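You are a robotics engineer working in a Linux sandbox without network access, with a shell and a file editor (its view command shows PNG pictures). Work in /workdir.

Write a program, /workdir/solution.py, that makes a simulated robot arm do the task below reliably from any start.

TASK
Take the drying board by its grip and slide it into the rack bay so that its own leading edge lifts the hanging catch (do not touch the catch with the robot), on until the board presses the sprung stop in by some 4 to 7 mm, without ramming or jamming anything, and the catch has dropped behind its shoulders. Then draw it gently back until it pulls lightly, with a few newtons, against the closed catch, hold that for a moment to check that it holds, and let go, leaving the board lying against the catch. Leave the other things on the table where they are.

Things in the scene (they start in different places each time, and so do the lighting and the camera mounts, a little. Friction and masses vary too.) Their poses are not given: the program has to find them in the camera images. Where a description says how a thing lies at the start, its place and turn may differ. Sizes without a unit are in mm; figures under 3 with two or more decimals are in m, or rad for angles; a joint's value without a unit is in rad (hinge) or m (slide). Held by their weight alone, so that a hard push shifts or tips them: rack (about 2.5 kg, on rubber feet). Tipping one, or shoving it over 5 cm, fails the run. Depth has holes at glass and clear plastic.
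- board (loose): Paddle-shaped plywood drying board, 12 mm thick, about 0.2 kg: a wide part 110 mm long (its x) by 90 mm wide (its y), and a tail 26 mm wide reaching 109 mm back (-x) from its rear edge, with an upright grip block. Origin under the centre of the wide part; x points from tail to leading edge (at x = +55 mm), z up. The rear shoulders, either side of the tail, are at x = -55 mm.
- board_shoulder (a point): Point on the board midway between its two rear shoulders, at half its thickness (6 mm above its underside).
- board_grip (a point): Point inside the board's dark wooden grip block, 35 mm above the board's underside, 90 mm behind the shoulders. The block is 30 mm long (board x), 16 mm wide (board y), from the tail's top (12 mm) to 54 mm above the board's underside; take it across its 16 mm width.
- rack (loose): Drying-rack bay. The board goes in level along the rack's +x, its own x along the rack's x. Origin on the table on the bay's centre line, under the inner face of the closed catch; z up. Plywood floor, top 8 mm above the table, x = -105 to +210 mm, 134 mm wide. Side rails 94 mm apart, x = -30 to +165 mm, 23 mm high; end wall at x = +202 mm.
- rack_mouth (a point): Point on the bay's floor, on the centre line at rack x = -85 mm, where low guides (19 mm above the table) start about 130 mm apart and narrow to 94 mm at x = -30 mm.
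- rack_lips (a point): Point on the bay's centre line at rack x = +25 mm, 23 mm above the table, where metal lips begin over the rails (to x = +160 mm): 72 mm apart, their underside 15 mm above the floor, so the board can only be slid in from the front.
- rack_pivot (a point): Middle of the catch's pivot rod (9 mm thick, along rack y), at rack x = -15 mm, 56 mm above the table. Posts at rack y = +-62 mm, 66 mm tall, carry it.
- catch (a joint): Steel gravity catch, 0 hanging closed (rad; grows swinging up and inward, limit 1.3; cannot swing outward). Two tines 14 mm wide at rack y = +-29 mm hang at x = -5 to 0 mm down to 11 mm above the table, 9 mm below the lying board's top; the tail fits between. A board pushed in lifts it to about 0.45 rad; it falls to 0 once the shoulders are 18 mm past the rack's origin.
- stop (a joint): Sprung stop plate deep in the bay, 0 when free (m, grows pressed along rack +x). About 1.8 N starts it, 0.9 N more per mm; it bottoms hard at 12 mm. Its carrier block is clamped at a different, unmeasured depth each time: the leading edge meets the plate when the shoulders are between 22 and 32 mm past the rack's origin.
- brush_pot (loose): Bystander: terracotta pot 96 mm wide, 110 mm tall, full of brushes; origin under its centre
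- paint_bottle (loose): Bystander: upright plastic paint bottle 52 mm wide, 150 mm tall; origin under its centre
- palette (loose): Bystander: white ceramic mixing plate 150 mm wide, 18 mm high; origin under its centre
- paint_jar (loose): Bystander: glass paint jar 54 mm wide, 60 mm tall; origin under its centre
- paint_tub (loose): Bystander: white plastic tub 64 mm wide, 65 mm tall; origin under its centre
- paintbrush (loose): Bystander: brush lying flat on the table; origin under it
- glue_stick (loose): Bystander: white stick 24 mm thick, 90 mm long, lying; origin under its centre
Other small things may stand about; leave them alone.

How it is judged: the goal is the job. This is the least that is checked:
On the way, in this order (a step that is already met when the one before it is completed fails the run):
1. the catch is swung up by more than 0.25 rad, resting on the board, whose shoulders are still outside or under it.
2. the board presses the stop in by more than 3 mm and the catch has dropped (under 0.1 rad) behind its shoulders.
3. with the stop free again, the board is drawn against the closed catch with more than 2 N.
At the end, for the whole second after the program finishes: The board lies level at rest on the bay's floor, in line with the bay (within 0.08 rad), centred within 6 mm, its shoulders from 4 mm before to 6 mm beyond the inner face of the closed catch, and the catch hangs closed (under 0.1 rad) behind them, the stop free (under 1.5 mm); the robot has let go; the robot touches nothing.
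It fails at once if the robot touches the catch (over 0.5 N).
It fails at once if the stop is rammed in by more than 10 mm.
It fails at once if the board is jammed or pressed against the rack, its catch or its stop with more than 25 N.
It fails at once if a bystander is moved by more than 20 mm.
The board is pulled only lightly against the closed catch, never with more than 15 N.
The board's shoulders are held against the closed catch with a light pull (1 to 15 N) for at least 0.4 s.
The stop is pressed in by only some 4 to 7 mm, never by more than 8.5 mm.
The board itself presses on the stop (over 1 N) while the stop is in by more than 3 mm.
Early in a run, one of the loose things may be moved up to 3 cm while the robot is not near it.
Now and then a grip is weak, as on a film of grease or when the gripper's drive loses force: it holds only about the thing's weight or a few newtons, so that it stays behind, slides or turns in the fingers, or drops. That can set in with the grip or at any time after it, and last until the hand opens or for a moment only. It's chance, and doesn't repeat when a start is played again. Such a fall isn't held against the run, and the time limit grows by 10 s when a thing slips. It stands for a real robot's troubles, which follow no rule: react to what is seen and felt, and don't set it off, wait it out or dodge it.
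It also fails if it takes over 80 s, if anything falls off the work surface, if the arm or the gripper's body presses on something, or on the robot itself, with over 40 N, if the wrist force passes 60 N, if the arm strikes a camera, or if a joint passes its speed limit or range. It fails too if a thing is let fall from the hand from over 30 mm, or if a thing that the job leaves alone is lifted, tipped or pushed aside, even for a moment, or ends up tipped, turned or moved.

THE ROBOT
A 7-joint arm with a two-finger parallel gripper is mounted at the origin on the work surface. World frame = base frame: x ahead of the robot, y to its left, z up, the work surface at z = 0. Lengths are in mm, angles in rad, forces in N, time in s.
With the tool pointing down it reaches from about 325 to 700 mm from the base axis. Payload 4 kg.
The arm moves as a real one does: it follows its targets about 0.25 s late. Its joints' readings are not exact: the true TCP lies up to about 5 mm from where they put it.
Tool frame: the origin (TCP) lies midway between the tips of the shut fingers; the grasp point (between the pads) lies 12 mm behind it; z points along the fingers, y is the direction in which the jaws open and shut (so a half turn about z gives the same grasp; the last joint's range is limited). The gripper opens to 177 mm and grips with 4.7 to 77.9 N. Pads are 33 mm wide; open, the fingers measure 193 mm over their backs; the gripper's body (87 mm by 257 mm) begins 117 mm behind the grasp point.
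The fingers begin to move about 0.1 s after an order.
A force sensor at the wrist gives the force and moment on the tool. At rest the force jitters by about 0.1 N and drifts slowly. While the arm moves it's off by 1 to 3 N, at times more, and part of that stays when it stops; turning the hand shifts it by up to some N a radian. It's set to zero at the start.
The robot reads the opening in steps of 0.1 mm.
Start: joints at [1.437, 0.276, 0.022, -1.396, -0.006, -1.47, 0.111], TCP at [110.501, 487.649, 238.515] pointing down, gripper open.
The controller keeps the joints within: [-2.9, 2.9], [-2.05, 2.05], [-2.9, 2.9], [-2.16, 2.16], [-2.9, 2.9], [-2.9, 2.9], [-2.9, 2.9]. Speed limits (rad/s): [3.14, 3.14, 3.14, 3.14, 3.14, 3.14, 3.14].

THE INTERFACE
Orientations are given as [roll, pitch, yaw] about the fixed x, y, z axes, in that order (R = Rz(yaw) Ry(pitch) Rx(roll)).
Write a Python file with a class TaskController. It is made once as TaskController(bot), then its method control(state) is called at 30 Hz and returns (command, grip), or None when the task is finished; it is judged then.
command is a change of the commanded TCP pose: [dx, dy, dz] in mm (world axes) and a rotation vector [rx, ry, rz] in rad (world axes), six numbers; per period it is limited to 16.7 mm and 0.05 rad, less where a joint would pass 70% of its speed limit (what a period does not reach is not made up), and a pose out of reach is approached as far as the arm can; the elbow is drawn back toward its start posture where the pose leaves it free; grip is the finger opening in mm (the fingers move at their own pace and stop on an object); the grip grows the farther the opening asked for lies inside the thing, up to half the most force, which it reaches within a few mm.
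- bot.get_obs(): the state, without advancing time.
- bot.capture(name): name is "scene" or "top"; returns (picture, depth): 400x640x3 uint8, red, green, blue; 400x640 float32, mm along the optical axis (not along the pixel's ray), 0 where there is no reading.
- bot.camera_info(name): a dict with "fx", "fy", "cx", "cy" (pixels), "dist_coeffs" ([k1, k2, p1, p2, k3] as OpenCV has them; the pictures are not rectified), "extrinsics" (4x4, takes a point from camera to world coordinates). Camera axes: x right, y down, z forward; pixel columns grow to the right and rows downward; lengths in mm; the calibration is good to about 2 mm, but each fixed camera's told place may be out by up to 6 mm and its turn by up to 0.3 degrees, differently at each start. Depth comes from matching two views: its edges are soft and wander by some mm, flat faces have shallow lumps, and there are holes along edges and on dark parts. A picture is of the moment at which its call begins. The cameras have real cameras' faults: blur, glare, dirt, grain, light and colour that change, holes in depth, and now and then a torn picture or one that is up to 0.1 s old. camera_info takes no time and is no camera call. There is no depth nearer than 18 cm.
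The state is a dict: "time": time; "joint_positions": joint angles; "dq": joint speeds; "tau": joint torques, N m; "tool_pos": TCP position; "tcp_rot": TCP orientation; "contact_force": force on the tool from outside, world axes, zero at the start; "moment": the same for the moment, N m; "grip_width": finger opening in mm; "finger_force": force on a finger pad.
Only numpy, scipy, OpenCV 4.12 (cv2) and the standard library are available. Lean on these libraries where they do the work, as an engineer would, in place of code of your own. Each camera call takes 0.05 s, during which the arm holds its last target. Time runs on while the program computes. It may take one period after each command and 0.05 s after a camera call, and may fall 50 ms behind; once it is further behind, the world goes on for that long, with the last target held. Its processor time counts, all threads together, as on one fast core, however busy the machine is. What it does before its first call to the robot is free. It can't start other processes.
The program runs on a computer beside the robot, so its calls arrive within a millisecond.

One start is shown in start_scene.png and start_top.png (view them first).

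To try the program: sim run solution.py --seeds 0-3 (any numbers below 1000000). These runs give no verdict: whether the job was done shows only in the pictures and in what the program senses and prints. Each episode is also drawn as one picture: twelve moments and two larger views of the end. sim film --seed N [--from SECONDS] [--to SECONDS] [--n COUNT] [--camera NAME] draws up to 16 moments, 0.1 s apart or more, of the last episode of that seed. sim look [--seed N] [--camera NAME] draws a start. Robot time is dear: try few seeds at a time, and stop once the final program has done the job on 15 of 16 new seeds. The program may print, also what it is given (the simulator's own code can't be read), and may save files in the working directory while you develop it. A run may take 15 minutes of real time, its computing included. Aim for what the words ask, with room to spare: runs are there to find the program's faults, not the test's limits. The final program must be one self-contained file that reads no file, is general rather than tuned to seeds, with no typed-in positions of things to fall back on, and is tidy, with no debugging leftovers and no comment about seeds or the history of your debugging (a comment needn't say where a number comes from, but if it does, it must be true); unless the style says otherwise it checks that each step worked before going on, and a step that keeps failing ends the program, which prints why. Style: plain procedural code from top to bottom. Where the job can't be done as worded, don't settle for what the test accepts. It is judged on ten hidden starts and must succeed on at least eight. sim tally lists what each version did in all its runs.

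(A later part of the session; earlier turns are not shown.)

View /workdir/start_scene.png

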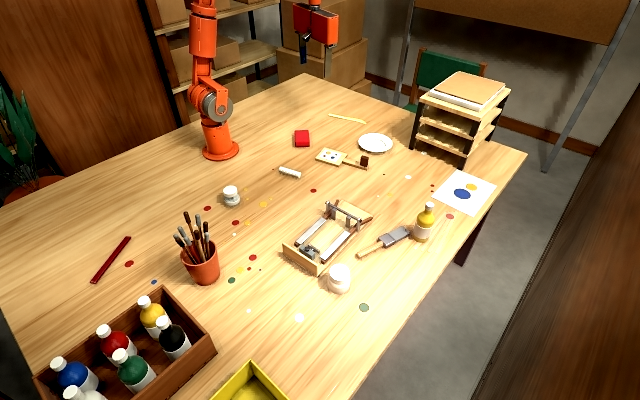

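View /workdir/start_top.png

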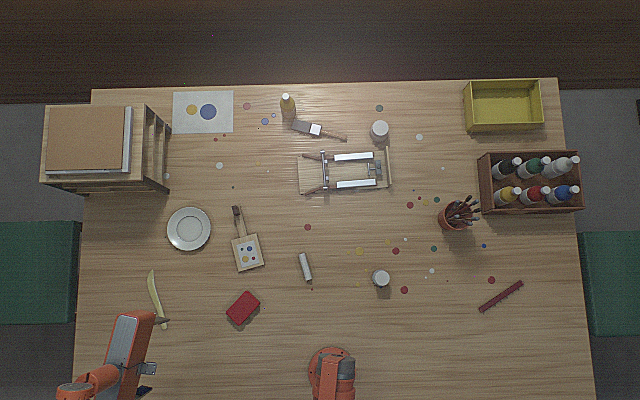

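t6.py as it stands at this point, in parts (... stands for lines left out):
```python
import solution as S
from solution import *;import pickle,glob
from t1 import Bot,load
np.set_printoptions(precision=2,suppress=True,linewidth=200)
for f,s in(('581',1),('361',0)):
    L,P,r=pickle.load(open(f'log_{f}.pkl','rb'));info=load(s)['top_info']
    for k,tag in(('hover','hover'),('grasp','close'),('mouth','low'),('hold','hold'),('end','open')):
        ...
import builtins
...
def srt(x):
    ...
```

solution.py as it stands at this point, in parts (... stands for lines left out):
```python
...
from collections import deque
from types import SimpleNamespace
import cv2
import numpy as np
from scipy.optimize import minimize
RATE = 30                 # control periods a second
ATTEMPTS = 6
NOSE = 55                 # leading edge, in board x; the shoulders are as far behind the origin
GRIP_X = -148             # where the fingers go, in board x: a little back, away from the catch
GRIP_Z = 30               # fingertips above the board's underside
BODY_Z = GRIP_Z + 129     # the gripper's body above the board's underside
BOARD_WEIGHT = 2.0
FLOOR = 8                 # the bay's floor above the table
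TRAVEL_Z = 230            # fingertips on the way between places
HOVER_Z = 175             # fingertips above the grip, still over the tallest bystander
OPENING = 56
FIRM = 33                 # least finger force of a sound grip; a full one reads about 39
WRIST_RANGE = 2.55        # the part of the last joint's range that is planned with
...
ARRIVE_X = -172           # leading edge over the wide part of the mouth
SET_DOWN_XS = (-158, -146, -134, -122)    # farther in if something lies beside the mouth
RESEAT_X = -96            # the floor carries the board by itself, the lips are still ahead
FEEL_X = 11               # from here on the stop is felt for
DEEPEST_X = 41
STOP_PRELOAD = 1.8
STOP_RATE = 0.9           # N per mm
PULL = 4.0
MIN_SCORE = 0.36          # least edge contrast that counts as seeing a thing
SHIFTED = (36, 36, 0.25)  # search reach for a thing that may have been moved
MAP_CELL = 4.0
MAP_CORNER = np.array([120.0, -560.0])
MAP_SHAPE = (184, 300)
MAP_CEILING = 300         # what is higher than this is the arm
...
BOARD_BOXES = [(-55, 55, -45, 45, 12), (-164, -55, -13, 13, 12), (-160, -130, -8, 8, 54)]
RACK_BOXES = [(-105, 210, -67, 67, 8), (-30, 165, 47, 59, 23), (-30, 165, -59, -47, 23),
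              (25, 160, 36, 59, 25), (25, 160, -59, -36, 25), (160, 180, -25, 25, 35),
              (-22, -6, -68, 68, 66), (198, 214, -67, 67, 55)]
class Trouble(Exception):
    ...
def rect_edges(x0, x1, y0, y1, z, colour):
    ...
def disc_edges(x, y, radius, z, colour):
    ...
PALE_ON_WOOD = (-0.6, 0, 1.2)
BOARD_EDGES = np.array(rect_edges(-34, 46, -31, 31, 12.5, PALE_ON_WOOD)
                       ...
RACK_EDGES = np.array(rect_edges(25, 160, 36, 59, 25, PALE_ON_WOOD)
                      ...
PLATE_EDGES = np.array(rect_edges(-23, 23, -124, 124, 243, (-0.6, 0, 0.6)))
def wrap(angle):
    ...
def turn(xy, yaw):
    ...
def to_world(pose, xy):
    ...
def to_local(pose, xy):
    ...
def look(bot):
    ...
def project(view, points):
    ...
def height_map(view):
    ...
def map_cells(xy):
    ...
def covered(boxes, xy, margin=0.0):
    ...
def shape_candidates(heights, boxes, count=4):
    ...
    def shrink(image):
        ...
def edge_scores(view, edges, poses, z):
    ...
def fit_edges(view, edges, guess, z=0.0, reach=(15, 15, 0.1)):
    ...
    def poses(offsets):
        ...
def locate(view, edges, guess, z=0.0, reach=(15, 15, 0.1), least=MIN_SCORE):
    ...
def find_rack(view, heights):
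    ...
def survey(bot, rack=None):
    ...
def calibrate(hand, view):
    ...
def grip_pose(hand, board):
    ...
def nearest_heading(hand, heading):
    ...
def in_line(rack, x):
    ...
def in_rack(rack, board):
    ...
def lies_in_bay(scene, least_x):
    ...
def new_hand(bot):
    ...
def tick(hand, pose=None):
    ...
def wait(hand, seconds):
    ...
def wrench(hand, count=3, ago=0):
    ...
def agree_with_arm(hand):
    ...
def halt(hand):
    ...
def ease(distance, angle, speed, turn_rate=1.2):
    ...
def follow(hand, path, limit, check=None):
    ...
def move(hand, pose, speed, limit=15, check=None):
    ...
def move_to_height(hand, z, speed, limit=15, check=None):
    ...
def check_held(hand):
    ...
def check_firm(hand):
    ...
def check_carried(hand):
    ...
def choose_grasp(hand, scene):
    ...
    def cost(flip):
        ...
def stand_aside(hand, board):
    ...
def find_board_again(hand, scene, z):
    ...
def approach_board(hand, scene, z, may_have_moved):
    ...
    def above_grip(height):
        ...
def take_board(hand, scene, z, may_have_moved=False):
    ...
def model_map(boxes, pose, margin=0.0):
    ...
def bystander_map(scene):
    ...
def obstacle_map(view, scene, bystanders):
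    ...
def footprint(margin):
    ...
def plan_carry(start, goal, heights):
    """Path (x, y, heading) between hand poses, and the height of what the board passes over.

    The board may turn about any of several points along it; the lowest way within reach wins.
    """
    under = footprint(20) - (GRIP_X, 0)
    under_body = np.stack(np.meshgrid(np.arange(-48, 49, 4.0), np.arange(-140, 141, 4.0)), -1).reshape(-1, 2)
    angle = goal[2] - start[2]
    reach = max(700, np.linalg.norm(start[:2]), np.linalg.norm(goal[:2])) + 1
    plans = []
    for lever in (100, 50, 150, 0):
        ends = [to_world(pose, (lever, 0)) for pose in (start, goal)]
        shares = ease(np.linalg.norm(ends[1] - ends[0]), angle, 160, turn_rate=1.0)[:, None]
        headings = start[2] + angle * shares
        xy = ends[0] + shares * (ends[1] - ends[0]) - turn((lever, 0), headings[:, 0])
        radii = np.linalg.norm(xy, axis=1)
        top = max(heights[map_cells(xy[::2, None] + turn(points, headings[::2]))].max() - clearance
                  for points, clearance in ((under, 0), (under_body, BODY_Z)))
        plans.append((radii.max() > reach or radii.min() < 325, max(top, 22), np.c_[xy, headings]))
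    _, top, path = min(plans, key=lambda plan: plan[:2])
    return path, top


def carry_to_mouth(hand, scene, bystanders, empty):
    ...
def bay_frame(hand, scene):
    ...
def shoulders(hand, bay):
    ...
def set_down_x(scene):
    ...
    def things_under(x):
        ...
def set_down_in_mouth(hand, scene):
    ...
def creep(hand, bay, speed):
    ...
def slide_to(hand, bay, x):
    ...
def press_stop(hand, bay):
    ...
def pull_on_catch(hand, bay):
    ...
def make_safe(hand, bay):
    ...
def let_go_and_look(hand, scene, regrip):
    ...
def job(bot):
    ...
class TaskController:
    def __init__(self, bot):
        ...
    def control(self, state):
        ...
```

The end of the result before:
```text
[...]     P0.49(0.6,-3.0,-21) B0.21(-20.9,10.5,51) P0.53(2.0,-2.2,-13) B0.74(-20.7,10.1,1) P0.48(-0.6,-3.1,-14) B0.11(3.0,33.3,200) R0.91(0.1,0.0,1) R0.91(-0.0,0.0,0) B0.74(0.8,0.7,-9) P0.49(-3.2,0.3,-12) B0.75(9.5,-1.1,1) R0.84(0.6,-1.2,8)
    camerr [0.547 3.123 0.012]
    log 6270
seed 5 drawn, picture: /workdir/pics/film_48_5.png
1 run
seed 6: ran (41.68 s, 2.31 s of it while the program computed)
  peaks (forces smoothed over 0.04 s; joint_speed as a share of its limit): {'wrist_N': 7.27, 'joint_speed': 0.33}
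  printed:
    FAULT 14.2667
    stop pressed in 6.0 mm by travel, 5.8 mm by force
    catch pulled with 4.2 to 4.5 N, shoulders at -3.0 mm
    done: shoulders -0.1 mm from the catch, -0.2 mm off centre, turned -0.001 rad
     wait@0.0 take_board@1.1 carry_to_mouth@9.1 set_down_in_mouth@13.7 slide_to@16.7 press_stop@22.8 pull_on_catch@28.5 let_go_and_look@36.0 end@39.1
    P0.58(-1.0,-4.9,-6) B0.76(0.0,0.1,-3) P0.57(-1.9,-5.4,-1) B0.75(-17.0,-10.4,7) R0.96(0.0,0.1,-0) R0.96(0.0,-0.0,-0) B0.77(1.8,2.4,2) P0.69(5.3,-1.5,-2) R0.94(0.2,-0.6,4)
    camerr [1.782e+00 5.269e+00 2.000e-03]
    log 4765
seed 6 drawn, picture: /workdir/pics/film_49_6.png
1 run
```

```bash
cd /workdir; sed -i 's/np.arange(-48, 49, 4.0)/np.arange(-64, 65, 4.0)/' solution.py; cat solution.py; awk 'length>115{print FILENAME": "FNR": "length}' solution.py; sim film --seed 4 --from 43 --to 56 --n 6
```

```text
"""Slide the drying board into the rack bay, press the stop, and draw it back against the catch.

The top camera finds the board and the rack: roughly by their shape in the depth image, then
finely by their edges in the picture. The held board is sighted against the rack in one
picture, so the camera's own error cancels. Everything inside the bay is done by feel.
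After a slip or a jam the robot lets go, looks again and takes a fresh grip.

Lengths are in mm, forces in N, moments in N m. A pose is (x, y, yaw).
"""
from collections import deque
from types import SimpleNamespace

import cv2
import numpy as np
from scipy.optimize import minimize

RATE = 30                 # control periods a second
ATTEMPTS = 6

NOSE = 55                 # leading edge, in board x; the shoulders are as far behind the origin
GRIP_X = -148             # where the fingers go, in board x: a little back, away from the catch
GRIP_Z = 30               # fingertips above the board's underside
BODY_Z = GRIP_Z + 129     # the gripper's body above the board's underside
BOARD_WEIGHT = 2.0
FLOOR = 8                 # the bay's floor above the table
TRAVEL_Z = 230            # fingertips on the way between places
HOVER_Z = 175             # fingertips above the grip, still over the tallest bystander
OPENING = 56
FIRM = 33                 # least finger force of a sound grip; a full one reads about 39
WRIST_RANGE = 2.55        # the part of the last joint's range that is planned with

# Places of the board's shoulders along the rack's x.
ARRIVE_X = -172           # leading edge over the wide part of the mouth
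SET_DOWN_XS = (-158, -146, -134, -122)    # farther in if something lies beside the mouth
RESEAT_X = -96            # the floor carries the board by itself, the lips are still ahead
FEEL_X = 11               # from here on the stop is felt for
DEEPEST_X = 41

STOP_PRELOAD = 1.8
STOP_RATE = 0.9           # N per mm
PULL = 4.0

MIN_SCORE = 0.36          # least edge contrast that counts as seeing a thing
SHIFTED = (36, 36, 0.25)  # search reach for a thing that may have been moved
MAP_CELL = 4.0
MAP_CORNER = np.array([120.0, -560.0])
MAP_SHAPE = (184, 300)
MAP_CEILING = 300         # what is higher than this is the arm

# Height models: boxes (x0, x1, y0, y1, top) in the thing's own frame, later ones on top.
BOARD_BOXES = [(-55, 55, -45, 45, 12), (-164, -55, -13, 13, 12), (-160, -130, -8, 8, 54)]
RACK_BOXES = [(-105, 210, -67, 67, 8), (-30, 165, 47, 59, 23), (-30, 165, -59, -47, 23),
              (25, 160, 36, 59, 25), (25, 160, -59, -36, 25), (160, 180, -25, 25, 35),
              (-22, -6, -68, 68, 66), (198, 214, -67, 67, 55)]


class Trouble(Exception):
    """A step did not work."""


# ------------------------------------------------------------------ geometry

def rect_edges(x0, x1, y0, y1, z, colour):
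    """Edge samples round a rectangle: rows of point, outward normal, colour weights."""
    rows = []
    for x in np.arange(x0 + 3, x1 - 2, 3.0):
        rows += [(x, y0, z, 0, -1, *colour), (x, y1, z, 0, 1, *colour)]
    for y in np.arange(y0 + 3, y1 - 2, 3.0):
        rows += [(x0, y, z, -1, 0, *colour), (x1, y, z, 1, 0, *colour)]
    return rows


def disc_edges(x, y, radius, z, colour):
    """Edge samples round a disc, in the form of rect_edges."""
    angles = np.linspace(0, 2 * np.pi, int(3.5 * radius), endpoint=False)
    return [(x + radius * c, y + radius * s, z, c, s, *colour)
            for c, s in zip(np.cos(angles), np.sin(angles))]


# Edge models: the painted sheet on the board, the rack's metal lips, and the grey plate on top
# of the gripper's orange body (its height taken from the fingertips).
# The weights on log(red, green, blue) give a value that is higher inside the edge.
PALE_ON_WOOD = (-0.6, 0, 1.2)
BOARD_EDGES = np.array(rect_edges(-34, 46, -31, 31, 12.5, PALE_ON_WOOD)
                       + disc_edges(-10, 10, 9, 12.5, (-0.5, 0, 0))
                       + disc_edges(24, 15, 6, 12.5, (0, -0.5, 0))
                       + disc_edges(-15, -15, 5, 12.5, (-0.5, 0, 0))
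                       + disc_edges(20, -12, 11, 12.5, (0, 0, -0.5)))
RACK_EDGES = np.array(rect_edges(25, 160, 36, 59, 25, PALE_ON_WOOD)
                      + rect_edges(25, 160, -59, -36, 25, PALE_ON_WOOD))
PLATE_EDGES = np.array(rect_edges(-23, 23, -124, 124, 243, (-0.6, 0, 0.6)))


def wrap(angle):
    return (angle + np.pi) % (2 * np.pi) - np.pi


def turn(xy, yaw):
    """Turn plane vectors by yaw."""
    xy = np.asarray(xy, float)
    c, s = np.cos(yaw), np.sin(yaw)
    return np.stack([c * xy[..., 0] - s * xy[..., 1], s * xy[..., 0] + c * xy[..., 1]], -1)


def to_world(pose, xy):
    return pose[:2] + turn(xy, pose[2])


def to_local(pose, xy):
    return turn(np.asarray(xy) - pose[:2], -pose[2])


# ------------------------------------------------------------------ seeing

def look(bot):
    """A view from the top camera. The median of three pictures drops a torn one."""
    shots = [bot.capture("top") for _ in range(3)]
    picture = np.median([s[0] for s in shots], axis=0).astype(np.float32)
    depths = np.array([s[1] for s in shots])
    depth = depths.sum(0) / np.maximum((depths > 0).sum(0), 1)
    return {"log": np.log(cv2.GaussianBlur(picture, (0, 0), 0.6) + 15), "depth": depth,
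            **bot.camera_info("top")}


def project(view, points):
    """Pixel columns and rows of world points."""
    pose = view["extrinsics"]
    cam = (points - pose[:3, 3]) @ pose[:3, :3]
    x, y = cam[..., 0] / cam[..., 2], cam[..., 1] / cam[..., 2]
    r2 = x * x + y * y
    scale = 1 + r2 * (view["dist_coeffs"][0] + r2 * view["dist_coeffs"][1])
    return ((view["fx"] * x * scale + view["cx"]).astype(np.float32),
            (view["fy"] * y * scale + view["cy"]).astype(np.float32))


def height_map(view):
    """Heights over the table on a grid, the depth's bias taken out; NaN where nothing is seen."""
    rows, cols = np.nonzero(view["depth"])
    matrix = np.array([[view["fx"], 0, view["cx"]], [0, view["fy"], view["cy"]], [0, 0, 1]])
    rays = cv2.undistortPoints(np.c_[cols, rows].astype(np.float32)[:, None], matrix,
                               np.asarray(view["dist_coeffs"]))[:, 0]
    eye = view["extrinsics"][:3, 3]
    points = np.c_[rays, np.ones(len(rays))] * view["depth"][rows, cols, None]
    points = points @ view["extrinsics"][:3, :3].T + eye
    cells = (points[:, :2] - MAP_CORNER) / MAP_CELL
    points = points[np.all((cells > 0) & (cells < MAP_SHAPE), axis=1) & (points[:, 2] < MAP_CEILING)]
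    plane = np.c_[points[:, :2], np.ones(len(points))]
    table = np.median(points[:, 2])
    for band in (15, 7, 4):
        flat = np.abs(points[:, 2] - table) < band
        table = plane @ np.linalg.lstsq(plane[flat], points[flat, 2], rcond=None)[0]
    points = eye + (points - eye) * (eye[2] / (eye[2] - table))[:, None]
    heights = np.full(MAP_SHAPE, -1000, np.float32)
    np.maximum.at(heights, map_cells(points[:, :2]), points[:, 2])
    heights = np.where(heights > -1000, heights, cv2.dilate(heights, np.ones((3, 3))))
    return np.where(heights > -1000, heights, np.nan)


def map_cells(xy):
    cells = np.clip(np.round((xy - MAP_CORNER) / MAP_CELL), 0, np.array(MAP_SHAPE) - 1).astype(int)
    return cells[..., 0], cells[..., 1]


def covered(boxes, xy, margin=0.0):
    """Model height at points of the model's frame, its boxes grown by the margin."""
    top = np.zeros(xy.shape[:-1], np.float32)
    for x0, x1, y0, y1, z in boxes:
        top[(xy[..., 0] > x0 - margin) & (xy[..., 0] < x1 + margin)
            & (xy[..., 1] > y0 - margin) & (xy[..., 1] < y1 + margin)] = z
    return top


def shape_candidates(heights, boxes, count=4):
    """The few distinct poses at which a height model fits the map best."""
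    def shrink(image):
        return cv2.resize(np.clip(image, -3, 30), None, fx=0.5, fy=0.5, interpolation=cv2.INTER_AREA)

    x0, x1 = min(b[0] for b in boxes), max(b[1] for b in boxes)
    middle = np.array([(x0 + x1) / 2, 0])
    half = 2 * int(((x1 - x0) / 2 + 40) / MAP_CELL / 2)
    axis = np.arange(-half, half) * MAP_CELL
    grid = np.stack(np.meshgrid(axis, axis, indexing="ij"), -1)
    small = shrink(np.pad(heights, half))
    found = []
    for yaw in np.radians(np.arange(-180, 180, 6)):
        local = turn(grid, -yaw) + middle
        model = shrink(cv2.GaussianBlur(covered(boxes, local), (0, 0), 1))
        mask = (covered(boxes, local[::2, ::2], 16) > 0).astype(np.float32)
        misfit, _, (j, i), _ = cv2.minMaxLoc(cv2.matchTemplate(small, model, cv2.TM_SQDIFF, mask=mask))
        xy = MAP_CORNER + 2 * MAP_CELL * np.array([i, j]) - turn(middle, yaw)
        found.append((misfit / np.sum(model ** 2), *xy, yaw))
    poses = []
    for _, x, y, yaw in sorted(found):
        if all(np.hypot(x - p[0], y - p[1]) > 30 or abs(wrap(yaw - p[2])) > 0.2 for p in poses):
            poses.append(np.array([x, y, yaw]))
    return poses[:count]


def edge_scores(view, edges, poses, z):
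    """For each pose, the mean contrast (-1 to 1) across the model's edges."""
    sides = []
    for step in (-2.0, 2.0):
        xy = poses[:, None, :2] + turn(edges[:, :2] + step * edges[:, 3:5], poses[:, 2:3])
        points = np.dstack([xy, np.broadcast_to(edges[:, 2] + z, xy.shape[:2])])
        sides.append(cv2.remap(view["log"], *project(view, points), cv2.INTER_CUBIC))
    return np.tanh(np.sum((sides[0] - sides[1]) * edges[:, 5:], axis=2) / 0.3).mean(axis=1)


def fit_edges(view, edges, guess, z=0.0, reach=(15, 15, 0.1)):
    """Best pose within reach (along, across, turn) of the guess, and its score."""
    middle = edges[:, :2].mean(axis=0)

    def poses(offsets):
        yaw = guess[2] + offsets[:, 2] / 60
        return np.c_[to_world(guess, middle + offsets[:, :2]) - turn(middle, yaw), yaw]

    axes = [np.arange(-r, r + 0.1, 3.0) for r in (reach[0], reach[1], 60 * reach[2])]
    grid = np.stack(np.meshgrid(*axes), -1).reshape(-1, 3)
    start = grid[np.argmax(edge_scores(view, edges[::2], poses(grid), z))]
    best = minimize(lambda o: -edge_scores(view, edges, poses(o[None]), z)[0], start, method="Nelder-Mead",
                    options={"initial_simplex": start + 1.5 * np.eye(4, 3), "xatol": 0.05, "fatol": 1e-3})
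    return poses(best.x[None])[0], -best.fun


def locate(view, edges, guess, z=0.0, reach=(15, 15, 0.1), least=MIN_SCORE):
    """The thing's pose near the guess, or None if it can't be made out there."""
    pose, score = fit_edges(view, edges, guess, z, reach)
    return pose if score >= least else None


def find_rack(view, heights):
    """The lips look the same from either end, so of the good edge fits the best shape wins."""
    fits = [fit_edges(view, RACK_EDGES, guess) for guess in shape_candidates(heights, RACK_BOXES)]
    least = max(0.9 * max(score for _, score in fits), MIN_SCORE)
    return next((pose for pose, score in fits if score >= least), None)


def survey(bot, rack=None):
    """Find the rack (near its last pose, if given) and the board, on the table or in the bay."""
    view = look(bot)
    heights = np.nan_to_num(height_map(view))
    rack = find_rack(view, heights) if rack is None else locate(view, RACK_EDGES, rack, reach=SHIFTED)
    if rack is None:
        raise Trouble("the rack is not to be seen")
    fits = [fit_edges(view, BOARD_EDGES, guess) for guess in shape_candidates(heights, BOARD_BOXES)]
    fits.append(fit_edges(view, BOARD_EDGES, in_line(rack, -85), FLOOR, reach=(120, 12, 0.1)))
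    board, score = max(fits, key=lambda fit: fit[1])
    if score < MIN_SCORE:
        raise Trouble("the board is not to be seen")
    return SimpleNamespace(rack=rack, board=board, score=score, heights=heights)


def calibrate(hand, view):
    """Compare where the camera sees the resting gripper with where the arm says it is."""
    x, y, z = hand.state["tool_pos"]
    told = np.array([x, y, hand.state["tcp_rot"][2]])
    seen = locate(view, PLATE_EDGES, told, z, (18, 18, 0), least=0.3)
    if seen is not None and abs(told[2] - seen[2]) < 0.035:
        hand.camera_error = told - seen


def grip_pose(hand, board):
    """Where the arm must go (x, y, heading) to hold a board that the camera sees at this pose."""
    return np.r_[to_world(board, (GRIP_X, 0)), board[2]] + hand.camera_error


def nearest_heading(hand, heading):
    return hand.pose[3] + wrap(heading - hand.pose[3])


def in_line(rack, x):
    """Pose of the board on the bay's centre line with its shoulders at x."""
    return np.r_[to_world(rack, (x + NOSE, 0)), rack[2]]


def in_rack(rack, board):
    """Shoulders' x, the wide part's y and the board's yaw, in the rack's frame."""
    x, y = to_local(rack, board[:2])
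    return x - NOSE, y, wrap(board[2] - rack[2])


def lies_in_bay(scene, least_x):
    x, y, yaw = in_rack(scene.rack, scene.board)
    return least_x < x < DEEPEST_X and abs(y) < 15 and abs(yaw) < 0.2


# ------------------------------------------------------------------ moving and feeling
# A hand pose is (x, y, z, heading), the heading being that of the board it holds or goes for.
# Functions that take time are generators: they yield one command a period.

def new_hand(bot):
    state = bot.get_obs()
    return SimpleNamespace(
        bot=bot, state=state,
        pose=np.r_[state["tool_pos"], state["tcp_rot"][2]],     # as commanded
        flip=0.0,                                               # tool yaw less heading
        grip=state["grip_width"],
        felt=deque(maxlen=RATE),                                # recent wrenches, world axes
        camera_error=np.zeros(3))                               # a pose to the arm, less to the camera


def tick(hand, pose=None):
    """Command a hand pose (by default the last one) for one period."""
    pose = hand.pose if pose is None else np.array(pose, float)
    change, hand.pose = pose - hand.pose, pose
    yield np.r_[change[:3], 0, 0, change[3]], hand.grip
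    hand.state = hand.bot.get_obs()
    hand.felt.append(np.r_[hand.state["contact_force"], hand.state["moment"]])


def wait(hand, seconds):
    for _ in range(round(seconds * RATE)):
        yield from tick(hand)


def wrench(hand, count=3, ago=0):
    """Median force and moment of a few periods: x along the heading, y across, z up."""
    median = np.median(list(hand.felt)[-count - ago:len(hand.felt) - ago], axis=0)
    return np.r_[turn(median[:2], -hand.pose[3]), median[2], turn(median[3:5], -hand.pose[3]), median[5]]


def agree_with_arm(hand):
    """With the arm at rest and free, take its reading as the commanded pose."""
    hand.pose = np.r_[hand.state["tool_pos"], nearest_heading(hand, hand.state["tcp_rot"][2] - hand.flip)]


def halt(hand):
    """Take the lagging arm's target back to where the arm is."""
    target = hand.state["tool_pos"].copy()
    while np.linalg.norm(target - hand.pose[:3]) > 0.1:
        gap = target - hand.pose[:3]
        yield from tick(hand, hand.pose + np.r_[gap * min(1, 12 / np.linalg.norm(gap)), 0])


def ease(distance, angle, speed, turn_rate=1.2):
    """Shares of the way, one a period, for a smooth move with the given top speeds."""
< truncated lines 337-430 >
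..._have_moved:
        seen = find_board_again(hand, scene, z)
        yield from tick(hand)
        agree_with_arm(hand)
        if not seen:
            yield from stand_aside(hand, scene.board)
            if not find_board_again(hand, scene, z):
                raise Trouble("the board is no longer where it was")
            yield from move(hand, above_grip(HOVER_Z), 400)
    yield from move(hand, above_grip(z + 66), 200, limit=8)
    find_board_again(hand, scene, z)
    if np.linalg.norm(above_grip(z + 66) - hand.pose) > 8:
        yield from move(hand, above_grip(z + 66), 100, limit=8)


def take_board(hand, scene, z, may_have_moved=False):
    """Grip the board that lies at height z. Returns the empty hand's wrench."""
    if hand.pose[2] > z + 66:
        yield from approach_board(hand, scene, z, may_have_moved)
    x, y, heading = grip_pose(hand, scene.board)
    yield from move(hand, (x, y, z + GRIP_Z, nearest_heading(hand, heading)), 45, limit=5)
    yield from wait(hand, 0.2)
    agree_with_arm(hand)
    empty = wrench(hand, 6)
    while hand.grip > 0:
        hand.grip = max(hand.grip - 3, 0)
        yield from tick(hand)
    yield from wait(hand, 0.2)
    check_firm(hand)
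    return empty


def model_map(boxes, pose, margin=0.0):
    cells = MAP_CORNER + MAP_CELL * np.moveaxis(np.indices(MAP_SHAPE), 0, -1)
    return covered(boxes, to_local(pose, cells), margin)


def bystander_map(scene):
    """Heights of the other things, widened by the 3 cm that they may yet be moved."""
    ours = model_map(BOARD_BOXES, scene.board, 16) + model_map(RACK_BOXES, scene.rack, 12) > 0
    return cv2.dilate(np.where(ours, 0, scene.heights), cv2.getStructuringElement(cv2.MORPH_ELLIPSE, (17, 17)))


def obstacle_map(view, scene, bystanders):
    """Heights of the rack and the other things: as now seen, or at worst where the arm is in the way."""
    heights = np.fmin(height_map(view), bystanders)
    heights[model_map(BOARD_BOXES, scene.board, 16) > 0] = 0
    return np.maximum(heights, model_map(RACK_BOXES, scene.rack))


def footprint(margin):
    """Points under the board and a margin round it, in the board's frame."""
    grid = np.stack(np.meshgrid(np.arange(-190, 80, 3.0), np.arange(-69, 70, 3.0)), -1)
    return grid[covered(BOARD_BOXES, grid, margin) > 0]


def plan_carry(start, goal, heights):
    """Path (x, y, heading) between hand poses, and the height of what the board passes over.

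    The board may turn about any of several points along it; the lowest way within reach wins.
    """
    under = footprint(20) - (GRIP_X, 0)
    under_body = np.stack(np.meshgrid(np.arange(-64, 65, 4.0), np.arange(-140, 141, 4.0)), -1).reshape(-1, 2)
    angle = goal[2] - start[2]
    reach = max(700, np.linalg.norm(start[:2]), np.linalg.norm(goal[:2])) + 1
    plans = []
    for lever in (100, 50, 150, 0):
        ends = [to_world(pose, (lever, 0)) for pose in (start, goal)]
        shares = ease(np.linalg.norm(ends[1] - ends[0]), angle, 160, turn_rate=1.0)[:, None]
        headings = start[2] + angle * shares
        xy = ends[0] + shares * (ends[1] - ends[0]) - turn((lever, 0), headings[:, 0])
        radii = np.linalg.norm(xy, axis=1)
        top = max(heights[map_cells(xy[::2, None] + turn(points, headings[::2]))].max() - clearance
                  for points, clearance in ((under, 0), (under_body, BODY_Z)))
        plans.append((radii.max() > reach or radii.min() < 325, max(top, 22), np.c_[xy, headings]))
    _, top, path = min(plans, key=lambda plan: plan[:2])
    return path, top


def carry_to_mouth(hand, scene, bystanders, empty):
    """Lift the board just clear of what is in the way and bring it over the rack's mouth."""
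    view = look(hand.bot)
    seen = locate(view, RACK_EDGES, scene.rack, reach=SHIFTED, least=0.6)
    if seen is not None:
        scene.rack = seen
    scene.obstacles = obstacle_map(view, scene, bystanders)
    goal = grip_pose(hand, in_line(scene.rack, ARRIVE_X))
    goal[2] = nearest_heading(hand, goal[2])
    if lies_in_bay(scene, ARRIVE_X):                            # draw it out from under the catch's rod
        yield from move(hand, np.r_[goal[:2], hand.pose[2] + 2, hand.pose[3]], 40, 8, check_held)
    path, top = plan_carry(hand.pose[[0, 1, 3]], goal, scene.obstacles)
    z = GRIP_Z + top + 14
    yield from move_to_height(hand, z, 100, check=check_firm)
    if wrench(hand, 6)[4] - empty[4] < 0.12:
        raise Trouble("the board did not come up level")
    yield from wait(hand, 0.2)
    yield from follow(hand, np.insert(path, 2, z, axis=1), 7, check_carried)
    if top > 30:
        yield from move_to_height(hand, GRIP_Z + 36, 80, 6, check_firm)


# ------------------------------------------------------------------ in the bay
# A bay holds: frame, in which the TCP's place reads as that of the board's shoulders in the
# rack; z, the TCP's sliding height; free, the wrench of the board hanging free.

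def bay_frame(hand, scene):
    x, y, _ = in_rack(scene.rack, scene.board)
    return np.r_[hand.state["tool_pos"][:2] - turn((x, y), scene.rack[2]), scene.rack[2]]


def shoulders(hand, bay):
    return to_local(bay.frame, hand.state["tool_pos"][:2])[0]


def set_down_x(scene):
    """The outermost place at which the part of the board that overhangs the rack is clear."""
    def things_under(x):
        under = footprint(5) + (x + NOSE, 0)
        overhang = to_world(scene.rack, under[under[:, 0] < -110])
        return max(np.sum(scene.obstacles[map_cells(overhang)] > 14), 2)

    return min(SET_DOWN_XS, key=things_under)


def set_down_in_mouth(hand, scene):
    """Sight the held board against the rack, centre it and lower it onto the floor.

    Returns the bay, and whether the board sits in the fingers as it should.
    """
    yield from wait(hand, 0.2)
    view = look(hand.bot)
    rack = locate(view, RACK_EDGES, scene.rack)
    board = locate(view, BOARD_EDGES, in_line(scene.rack, ARRIVE_X), hand.pose[2] - GRIP_Z, (30, 18, 0.1))
    if rack is None or board is None:
        raise Trouble("the board is not seen over the rack's mouth")
    scene.rack, scene.board = rack, board
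    if abs(wrap(board[2] - rack[2])) > 0.06:
        raise Trouble("the board is not in line with the bay")
    calibrate(hand, view)
    grip_x = to_local(board, hand.state["tool_pos"][:2] - hand.camera_error[:2])[0]
    bay = SimpleNamespace(frame=bay_frame(hand, scene), z=GRIP_Z + FLOOR, free=wrench(hand, 8))

    place = to_world(bay.frame, (set_down_x(scene), 0))
    heading = nearest_heading(hand, rack[2] + hand.camera_error[2])
    yield from move(hand, np.r_[place, GRIP_Z + 30, heading], 60, 8, check_held)
    yield from move_to_height(hand, bay.z + 3, 45, 8, check_held)
    while hand.pose[2] > bay.z - 4 and wrench(hand)[4] > bay.free[4] - 0.12:
        yield from tick(hand, hand.pose - (0, 0, 2.5 / RATE, 0))
    touch = hand.state["tool_pos"][2]
    level = abs(touch - bay.z) < 2.8
    if level:
        bay.z = touch + 0.6
    yield from tick(hand, np.r_[hand.pose[:2], bay.z, hand.pose[3]])
    yield from wait(hand, 0.3)
    return bay, level and abs(grip_x - GRIP_X) < 8


def creep(hand, bay, speed):
    """One period along the bay, giving way to the rails, floor and lips. Returns the push."""
    force = (wrench(hand) - bay.free)[:3]
    excess = force - np.clip(force, -1.0, 1.0)
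    x, y = to_local(bay.frame, hand.pose[:2])
    y = np.clip(y + 1.5 * excess[1] / RATE, -8, 8)
    z = np.clip(hand.pose[2] + 0.8 * excess[2] / RATE, bay.z - 1.5, bay.z + 2.5)
    yield from tick(hand, np.r_[to_world(bay.frame, (x + speed / RATE, y)), z, hand.pose[3]])
    check_held(hand)
    if shoulders(hand, bay) > RESEAT_X:                         # any earlier, the board would tip if let go
        check_firm(hand)
    if np.linalg.norm(force) > 16:
        raise Trouble("the board jams")
    return bay.free[0] - wrench(hand)[0]


def slide_to(hand, bay, x):
    """Slide the board, forward or back, until its shoulders are at x."""
    speed = 0.0
    while abs(gap := x - to_local(bay.frame, hand.pose[:2])[0]) > 0.2:
        speed = min(speed + 3, 30, 4 + 3 * abs(gap))
        push = yield from creep(hand, bay, np.sign(gap) * speed)
        if push * np.sign(gap) > 6:
            raise Trouble("the board is blocked")


def press_stop(hand, bay):
    """Press the stop in by about 5.5 mm, judged both by the travel and by the spring's force."""
    trail = []                                                  # (x, push) while sliding free
    contact = None
    by_travel = by_force = 0.0
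    while min(by_travel, by_force) < 4.9 and max(by_travel, by_force) < 6.4:
        push = yield from creep(hand, bay, 4 if contact else 5.5)
        x = shoulders(hand, bay)
        if x > DEEPEST_X:
            raise Trouble("the stop was not reached")
        if contact is None:
            trail.append((x, push))
            before = [p for at, p in trail if x - 5 < at < x - 1]
            drag = np.median(before) if before else push
            if push > 6:
                raise Trouble("the board is blocked")
            if push - drag > 0.7 * STOP_PRELOAD:
                contact = x
        elif push - drag < 0.3 * STOP_PRELOAD:                  # only a passing bump
            contact, by_travel, by_force = None, 0.0, 0.0
        else:
            by_travel, by_force = x - contact, (push - drag - STOP_PRELOAD) / STOP_RATE
    yield from wait(hand, 0.5)
    by_travel = shoulders(hand, bay) - contact
    by_force = (bay.free[0] - wrench(hand, 6)[0] - drag - STOP_PRELOAD) / STOP_RATE
    print(f"stop pressed in {by_travel:.1f} mm by travel, {by_force:.1f} mm by force")
    if min(by_travel, by_force) < 4:
        raise Trouble("the stop was not pressed in far enough")


def pull_on_catch(hand, bay):
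    """Draw the board back until it pulls lightly on the catch, and check that the catch holds."""
    free_x = min(shoulders(hand, bay) - 2, 17)                  # the stop is free by here
    drags = []
    drag = pull = 0.0
    while pull < 0.7 * PULL:
        x = shoulders(hand, bay)
        if x < -8:
            raise Trouble("the catch does not hold the board")
        resistance = -(yield from creep(hand, bay, -13 if x > 8 else -3))
        if free_x - 4 < x < free_x:
            drags.append(resistance)
            drag = np.clip(np.median(drags), -2, 3)
        pull = resistance - drag

    pulls, places = [], []
    for _ in range(round(1.5 * RATE)):
        pull = -(yield from creep(hand, bay, np.clip(2 * (pull - PULL), -2, 8))) - drag
        pulls.append(pull)
        places.append(shoulders(hand, bay))
    pulls, places = pulls[-RATE:], places[-RATE:]
    print(f"catch pulled with {min(pulls):.1f} to {max(pulls):.1f} N, shoulders at {places[-1]:.1f} mm")
    if np.median(pulls) < 2.5 or np.ptp(places) > 1.2:
        raise Trouble("the pull on the catch did not hold")

    for _ in range(RATE):                                       # ease off, or the arm springs back when let go
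        if -(yield from creep(hand, bay, 3)) - drag < 2.5:
            break


# ------------------------------------------------------------------ the job

def make_safe(hand, bay):
    """After trouble: stop, and put the board down or ease it away from the stop."""
    yield from halt(hand)
    yield from wait(hand, 0.2)
    if hand.grip > 0 or hand.state["grip_width"] < 10:
        return
    try:
        if bay is None and hand.pose[2] > GRIP_Z + FLOOR + 1:
            yield from move_to_height(hand, GRIP_Z + 1.5, 40, limit=9)
        elif bay is not None and (shoulders(hand, bay) > 28 or bay.free[0] - wrench(hand)[0] > 3):
            yield from move(hand, hand.pose - np.r_[turn((7, 0), hand.pose[3]), 0, 0], 20)
    except Trouble:
        yield from halt(hand)


def let_go_and_look(hand, scene, regrip):
    """Open the fingers and find the board. For a regrip they stay astride it, if it is seen there."""
    hand.grip = OPENING
    yield from wait(hand, 0.6)
    x, y, heading = hand.pose[[0, 1, 3]] - hand.camera_error
    held = np.r_[np.array([x, y]) - turn((GRIP_X, 0), heading), heading]
    z = hand.pose[2] - GRIP_Z
    if regrip and z < FLOOR + 6:
        seen = locate(look(hand.bot), BOARD_EDGES, held, z, (42, 9, 0.1), max(0.7 * scene.score, MIN_SCORE))
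        if seen is not None and abs(to_local(seen, (x, y))[1]) < 10:
            scene.board = np.r_[seen[:2], wrap(seen[2])]
            return scene
    yield from move_to_height(hand, max(HOVER_Z, hand.pose[2]), 250, limit=30)
    yield from stand_aside(hand, held)
    return survey(hand.bot, scene.rack)


def job(bot):
    """The whole task. Each attempt goes on from where the board is seen to lie."""
    scene = survey(bot)
    bystanders = bystander_map(scene)
    hand = new_hand(bot)
    yield from wait(hand, 0.2)

    pressed = False
    for attempt in range(ATTEMPTS):
        bay, pulled = None, False
        try:
            if lies_in_bay(scene, RESEAT_X - 20):
                empty = yield from take_board(hand, scene, FLOOR)
                bay = SimpleNamespace(frame=bay_frame(hand, scene), z=hand.pose[2] + 0.6,
                                      free=empty - (0, 0, BOARD_WEIGHT, 0, 0, 0))
                yield from tick(hand, np.r_[hand.pose[:2], bay.z, hand.pose[3]])
            else:
                empty = yield from take_board(hand, scene, 0.0, may_have_moved=attempt == 0)
                yield from carry_to_mouth(hand, scene, bystanders, empty)
                bay, seated = yield from set_down_in_mouth(hand, scene)
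                if not seated:
                    yield from slide_to(hand, bay, RESEAT_X)
                    yield from wait(hand, 0.3)
                    raise Trouble("the board sits badly in the fingers")
            if not pressed:
                yield from slide_to(hand, bay, FEEL_X)
                yield from press_stop(hand, bay)
                pressed = True
            yield from pull_on_catch(hand, bay)
            pulled = True
        except Trouble as trouble:
            print(f"{hand.state['time']:.1f} s: {trouble}; letting go to grip afresh")
            yield from make_safe(hand, bay)

        scene = yield from let_go_and_look(hand, scene, regrip=not pulled and attempt < ATTEMPTS - 1)
        x, y, yaw = in_rack(scene.rack, scene.board)
        if pulled and -3 < x < 4 and abs(y) < 5 and abs(yaw) < 0.07:
            print(f"done: shoulders {x:.1f} mm from the catch, {y:.1f} mm off centre, turned {yaw:.3f} rad")
            return
        pressed = pressed and lies_in_bay(scene, -3)
    raise Trouble(f"the board is not latched after {ATTEMPTS} attempts")


class TaskController:
    def __init__(self, bot):
        self.steps = job(bot)

    def control(self, state):
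        try:
            return next(self.steps, None)
        except Trouble as trouble:
            print(f"giving up: {trouble}")
            return None
picture: /workdir/pics/part_0_4.png
```

View /workdir/pics/part_0_4.png

```bash
cd /workdir; python3 - <<'E'
s=open('solution.py').read()
def rep(a,b,n=1):
    global s
    assert s.count(a)==n,(s.count(a),a)
    s=s.replace(a,b)
def take(a,b):
    global s
    i=s.index(a);j=s.index(b,i);t=s[i:j];s=s[:i]+s[j:];return t
take('def survey','def calibrate')
rep('def calibrate','''def survey(bot, last_rack=None):
    """Find the rack (near its last pose, if given) and the board, on the table or in the bay."""
    for _ in range(3):
        view = look(bot)
        heights = np.nan_to_num(height_map(view))
        if last_rack is None:
            rack = find_rack(view, heights)
        else:
            rack = locate(view, RACK_EDGES, last_rack, reach=SHIFTED)
        if rack is None:
            continue
        fits = [fit_edges(view, BOARD_EDGES, guess) for guess in shape_candidates(heights, BOARD_BOXES)]
        fits.append(fit_edges(view, BOARD_EDGES, in_line(rack, -85), FLOOR, reach=(120, 12, 0.1)))
        board, score = max(fits, key=lambda fit: fit[1])
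        if score >= MIN_SCORE:
            return SimpleNamespace(rack=rack, board=board, score=score, heights=heights)
    raise Trouble(f"the {'rack' if rack is None else 'board'} is not to be seen")


def calibrate''')
edges=take('def rect_edges','def wrap')
frames=take('def in_line','def lies_in_bay')
near=take('def nearest_heading','def lies_in_bay')
rep('# ------------------------------------------------------------------ seeing\n\n',frames+'# ------------------------------------------------------------------ seeing\n\n'+edges)
rep('def agree_with_arm',near+'def agree_with_arm')
rep("# a pose to the arm, less to the camera","# arm's reading minus camera's")
rep("4 if contact else 5.5","5.5 if contact is None else 4")
rep("""so the camera's own error cancels. Everything inside the bay is done by feel.""","""so the camera's own error cancels; for gripping, that error is measured on the gripper
itself. Everything inside the bay is done by feel.""")
rep('''def lies_in_bay(scene, least_x):
''','''def lies_in_bay(scene, least_x):
    """Whether the board lies along the bay with its shoulders farther in than least_x."""
''')
open('solution.py','w').write(s)
E
python3 -c "import solution"; sim run solution.py --seeds 100-107
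```

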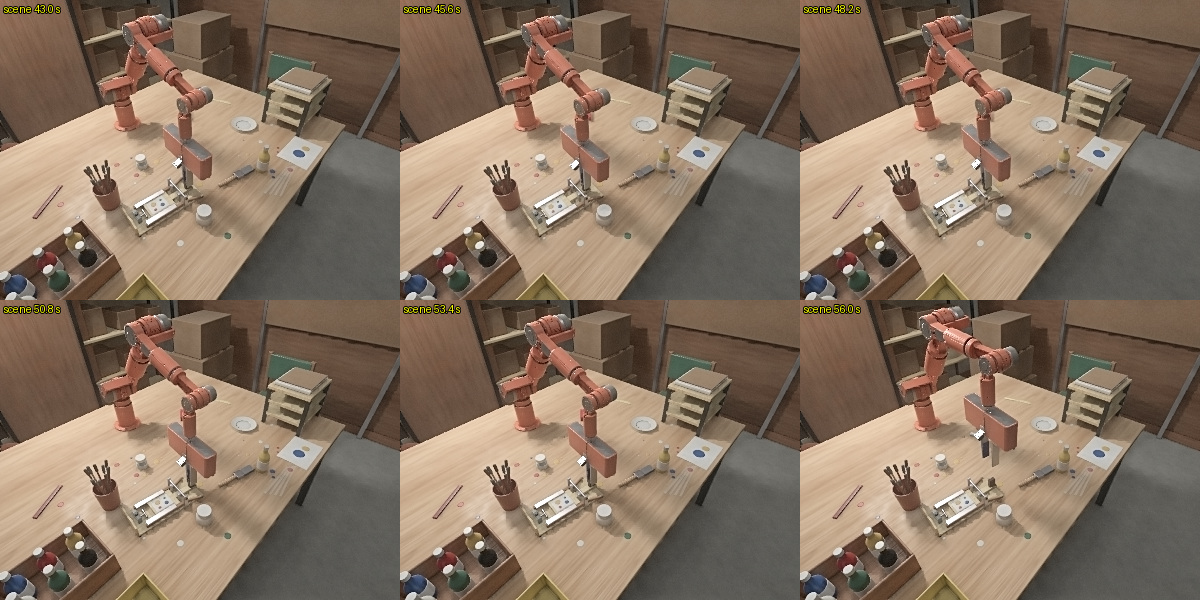

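```text
seed 100: ran (42.68 s, 2.32 s of it while the program computed)
  peaks (forces smoothed over 0.04 s; joint_speed as a share of its limit): {'wrist_N': 7.12, 'joint_speed': 0.31}
  printed:
    stop pressed in 6.0 mm by travel, 5.8 mm by force
    catch pulled with 3.0 to 5.6 N, shoulders at 0.7 mm
    done: shoulders -0.1 mm from the catch, -0.8 mm off centre, turned -0.008 rad
seed 101: ran (47.58 s, 2.86 s of it while the program computed)
  peaks (forces smoothed over 0.04 s; joint_speed as a share of its limit): {'wrist_N': 6.78, 'joint_speed': 0.35}
  printed:
    stop pressed in 5.6 mm by travel, 5.5 mm by force
    catch pulled with 3.7 to 6.0 N, shoulders at 0.3 mm
    done: shoulders -0.4 mm from the catch, -0.0 mm off centre, turned -0.009 rad
seed 102: ran (49.05 s, 2.9 s of it while the program computed)
  peaks (forces smoothed over 0.04 s; joint_speed as a share of its limit): {'wrist_N': 7.04, 'joint_speed': 0.27}
  printed:
    stop pressed in 5.5 mm by travel, 5.9 mm by force
    catch pulled with 3.9 to 6.0 N, shoulders at 0.0 mm
    done: shoulders 0.7 mm from the catch, -1.1 mm off centre, turned -0.009 rad
seed 103: ran (41.64 s, 2.61 s of it while the program computed)
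  peaks (forces smoothed over 0.04 s; joint_speed as a share of its limit): {'wrist_N': 7.03, 'joint_speed': 0.28}
  printed:
    stop pressed in 5.9 mm by travel, 5.4 mm by force
    catch pulled with 3.4 to 6.4 N, shoulders at 0.7 mm
    done: shoulders 0.0 mm from the catch, -0.2 mm off centre, turned 0.002 rad
seed 104: ran (47.48 s, 2.08 s of it while the program computed)
  peaks (forces smoothed over 0.04 s; joint_speed as a share of its limit): {'wrist_N': 6.65, 'joint_speed': 0.29}
  printed:
    8.9 s: the grip is weak; letting go to grip afresh
    stop pressed in 5.4 mm by travel, 5.5 mm by force
    catch pulled with 3.6 to 6.2 N, shoulders at 0.6 mm
    done: shoulders 0.3 mm from the catch, -0.3 mm off centre, turned -0.006 rad
seed 105: ran (40.36 s, 2.23 s of it while the program computed)
  peaks (forces smoothed over 0.04 s; joint_speed as a share of its limit): {'wrist_N': 6.88, 'joint_speed': 0.3}
  printed:
    stop pressed in 5.5 mm by travel, 5.6 mm by force
    catch pulled with 3.4 to 6.0 N, shoulders at 0.5 mm
    done: shoulders -0.0 mm from the catch, -1.0 mm off centre, turned -0.010 rad
seed 106: ran (49.08 s, 2.27 s of it while the program computed)
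  peaks (forces smoothed over 0.04 s; joint_speed as a share of its limit): {'wrist_N': 7.25, 'joint_speed': 0.33}
  printed:
    stop pressed in 6.2 mm by travel, 5.8 mm by force
    catch pulled with 3.6 to 5.4 N, shoulders at 0.5 mm
    done: shoulders 0.9 mm from the catch, -1.1 mm off centre, turned -0.013 rad
seed 107: ran (39.45 s, 2.02 s of it while the program computed)
  peaks (forces smoothed over 0.04 s; joint_speed as a share of its limit): {'wrist_N': 6.75, 'joint_speed': 0.38}
  printed:
    stop pressed in 5.6 mm by travel, 5.5 mm by force
    catch pulled with 3.8 to 6.1 N, shoulders at 0.4 mm
    done: shoulders 0.5 mm from the catch, -0.4 mm off centre, turned -0.011 rad
seed 100 drawn, picture: /workdir/pics/film_57_100.png
seed 101 drawn, picture: /workdir/pics/film_57_101.png
seed 102 drawn, picture: /workdir/pics/film_57_102.png
seed 103 drawn, picture: /workdir/pics/film_57_103.png
seed 104 drawn, picture: /workdir/pics/film_57_104.png
seed 105 drawn, picture: /workdir/pics/film_57_105.png
seed 106 drawn, picture: /workdir/pics/film_57_106.png
seed 107 drawn, picture: /workdir/pics/film_57_107.png
8 run
```

```bash
cd /workdir; sim run solution.py --seeds 108-115; sim tally | tail -8
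```

```text
seed 108: ran (43.97 s, 1.73 s of it while the program computed)
  peaks (forces smoothed over 0.04 s; joint_speed as a share of its limit): {'wrist_N': 6.86, 'joint_speed': 0.34}
  printed:
    stop pressed in 5.4 mm by travel, 5.5 mm by force
    catch pulled with 3.5 to 6.1 N, shoulders at 0.2 mm
    done: shoulders 0.6 mm from the catch, -0.3 mm off centre, turned -0.013 rad
seed 109: ran (40.62 s, 2.15 s of it while the program computed)
  peaks (forces smoothed over 0.04 s; joint_speed as a share of its limit): {'wrist_N': 7.09, 'joint_speed': 0.3}
  printed:
    stop pressed in 5.9 mm by travel, 5.9 mm by force
    catch pulled with 3.6 to 6.0 N, shoulders at -0.8 mm
    done: shoulders -0.2 mm from the catch, 0.9 mm off centre, turned -0.006 rad
seed 110: ran (49.18 s, 2.23 s of it while the program computed)
  peaks (forces smoothed over 0.04 s; joint_speed as a share of its limit): {'wrist_N': 7.32, 'joint_speed': 0.31}
  printed:
    stop pressed in 6.1 mm by travel, 5.6 mm by force
    catch pulled with 3.8 to 6.0 N, shoulders at 0.4 mm
    done: shoulders 0.3 mm from the catch, -0.8 mm off centre, turned -0.006 rad
seed 111: ran (45.65 s, 2.17 s of it while the program computed)
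  peaks (forces smoothed over 0.04 s; joint_speed as a share of its limit): {'wrist_N': 7.05, 'joint_speed': 0.35}
  printed:
    stop pressed in 5.5 mm by travel, 5.5 mm by force
    catch pulled with 3.9 to 6.3 N, shoulders at 0.5 mm
    done: shoulders -0.1 mm from the catch, -0.2 mm off centre, turned -0.004 rad
seed 112: ran (40.67 s, 2.03 s of it while the program computed)
  peaks (forces smoothed over 0.04 s; joint_speed as a share of its limit): {'wrist_N': 6.96, 'joint_speed': 0.36}
  printed:
    stop pressed in 5.8 mm by travel, 5.6 mm by force
    catch pulled with 3.6 to 5.9 N, shoulders at 0.0 mm
    done: shoulders 0.3 mm from the catch, -0.3 mm off centre, turned -0.011 rad
seed 113: ran (42.5 s, 2.2 s of it while the program computed)
  peaks (forces smoothed over 0.04 s; joint_speed as a share of its limit): {'wrist_N': 7.18, 'joint_speed': 0.26}
  printed:
    stop pressed in 6.0 mm by travel, 5.7 mm by force
    catch pulled with 3.7 to 6.1 N, shoulders at -0.1 mm
    done: shoulders -0.0 mm from the catch, 0.0 mm off centre, turned -0.014 rad
seed 114: ran (47.95 s, 2.23 s of it while the program computed)
  peaks (forces smoothed over 0.04 s; joint_speed as a share of its limit): {'wrist_N': 7.44, 'joint_speed': 0.31}
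  printed:
    stop pressed in 5.4 mm by travel, 5.3 mm by force
    catch pulled with 4.1 to 5.4 N, shoulders at 0.5 mm
    done: shoulders 0.9 mm from the catch, -0.8 mm off centre, turned -0.010 rad
seed 115: ran (39.47 s, 1.8 s of it while the program computed)
  peaks (forces smoothed over 0.04 s; joint_speed as a share of its limit): {'wrist_N': 7.02, 'joint_speed': 0.45}
  printed:
    stop pressed in 5.5 mm by travel, 5.4 mm by force
    catch pulled with 3.5 to 6.0 N, shoulders at 0.3 mm
    done: shoulders 0.9 mm from the catch, -0.8 mm off centre, turned -0.006 rad
seed 108 drawn, picture: /workdir/pics/film_65_108.png
seed 109 drawn, picture: /workdir/pics/film_65_109.png
seed 110 drawn, picture: /workdir/pics/film_65_110.png
seed 111 drawn, picture: /workdir/pics/film_65_111.png
seed 112 drawn, picture: /workdir/pics/film_65_112.png
seed 113 drawn, picture: /workdir/pics/film_65_113.png
seed 114 drawn, picture: /workdir/pics/film_65_114.png
seed 115 drawn, picture: /workdir/pics/film_65_115.png
8 run
version 6, dbg.py: 1 runs, on seeds 26; peak wrist force 7 N, highest fall 0 mm, largest shift of a thing to be left alone 0 mm
version 7, dbg.py: 1 runs, on seeds 25; peak wrist force 16 N, highest fall 2 mm, largest shift of a thing to be left alone 0 mm
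version 8, dbg.py: 1 runs, on seeds 7; peak wrist force 7 N, highest fall 0 mm, largest shift of a thing to be left alone 0 mm
version 9, dbg.py: 1 runs, on seeds 25; peak wrist force 7 N, highest fall 1 mm, largest shift of a thing to be left alone 0 mm
version 10, dbg.py: 1 runs, on seeds 4; peak wrist force 7 N, highest fall 0 mm, largest shift of a thing to be left alone 0 mm
version 11, dbg.py: 1 runs, on seeds 5; peak wrist force 7 N, highest fall 0 mm, largest shift of a thing to be left alone 0 mm
version 12, dbg.py: 1 runs, on seeds 6; peak wrist force 7 N, highest fall 0 mm, largest shift of a thing to be left alone 0 mm
version 13, solution.py as it stands: 16 runs, on seeds 100-115; peak wrist force 7 N, highest fall 0 mm, largest shift of a thing to be left alone 0 mm
```

```bash
cd /workdir; sim tally | head -7; grep -n -i "seed\|debug\|pickle\|open(" solution.py
```

View /workdir/pics/film_57_104.png

```text
versions 1-1: 28 runs
version 2, e1.py: 2 runs, on seeds 0-1; peak wrist force 43 N, highest fall 101 mm, largest shift of a thing to be left alone 0 mm
version 3, dbg.py: 4 runs, on seeds 0-3; peak wrist force 10 N, highest fall 2 mm, largest shift of a thing to be left alone 0 mm
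version 4, dbg.py: 4 runs, on seeds 1-3,9; peak wrist force 11 N, highest fall 0 mm, largest shift of a thing to be left alone 0 mm
version 5, dbg.py: 4 runs, on seeds 24-27; peak wrist force 7 N, highest fall 0 mm, largest shift of a thing to be left alone 0 mm
version 6, dbg.py: 1 runs, on seeds 26; peak wrist force 7 N, highest fall 0 mm, largest shift of a thing to be left alone 0 mm
version 7, dbg.py: 1 runs, on seeds 25; peak wrist force 16 N, highest fall 2 mm, largest shift of a thing to be left alone 0 mm
```

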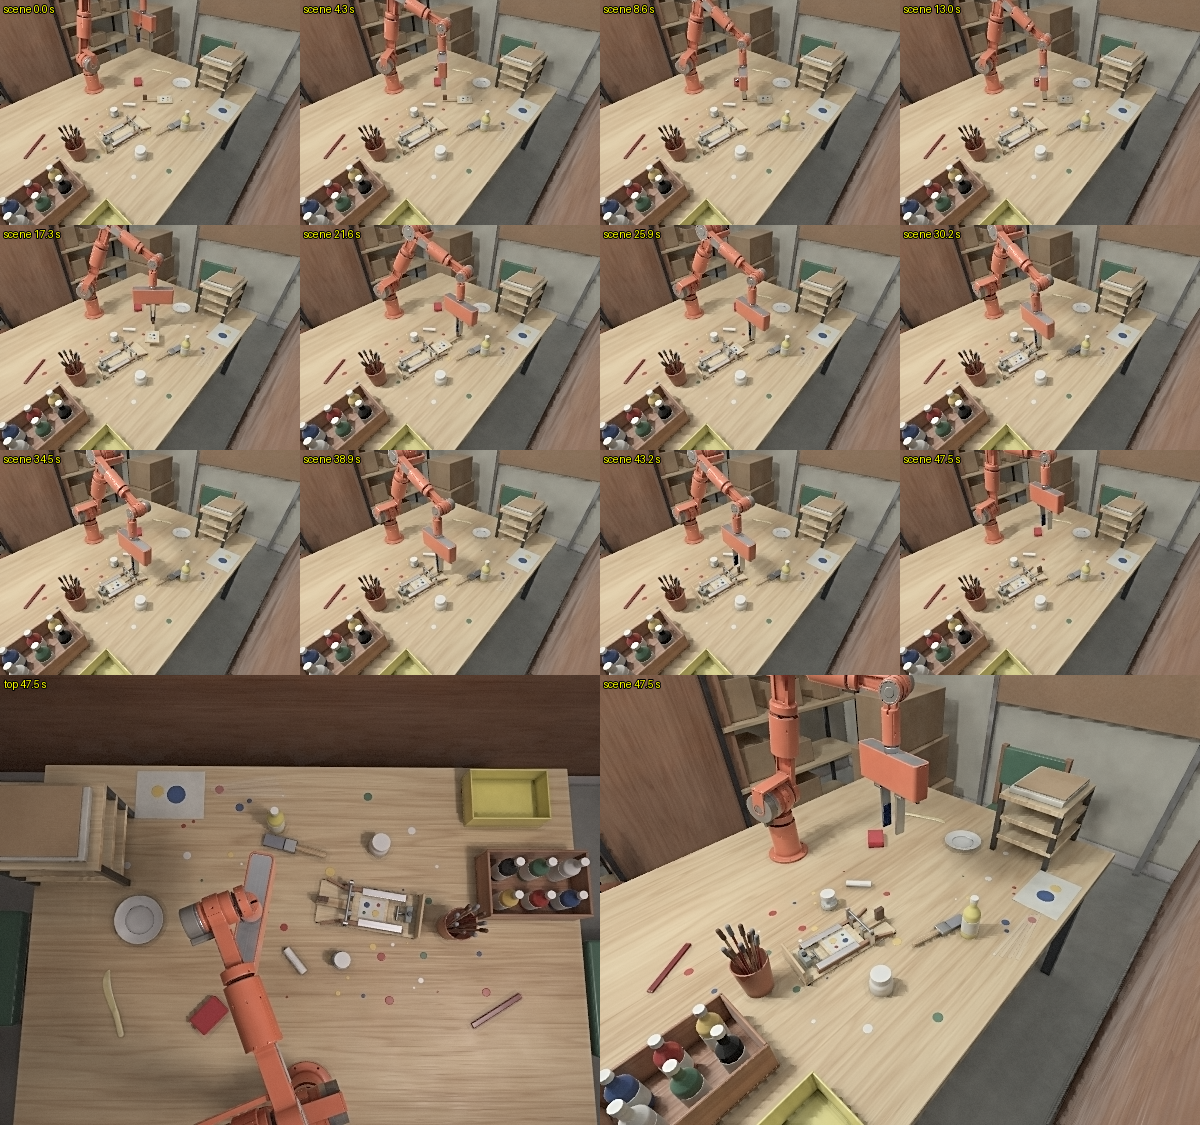

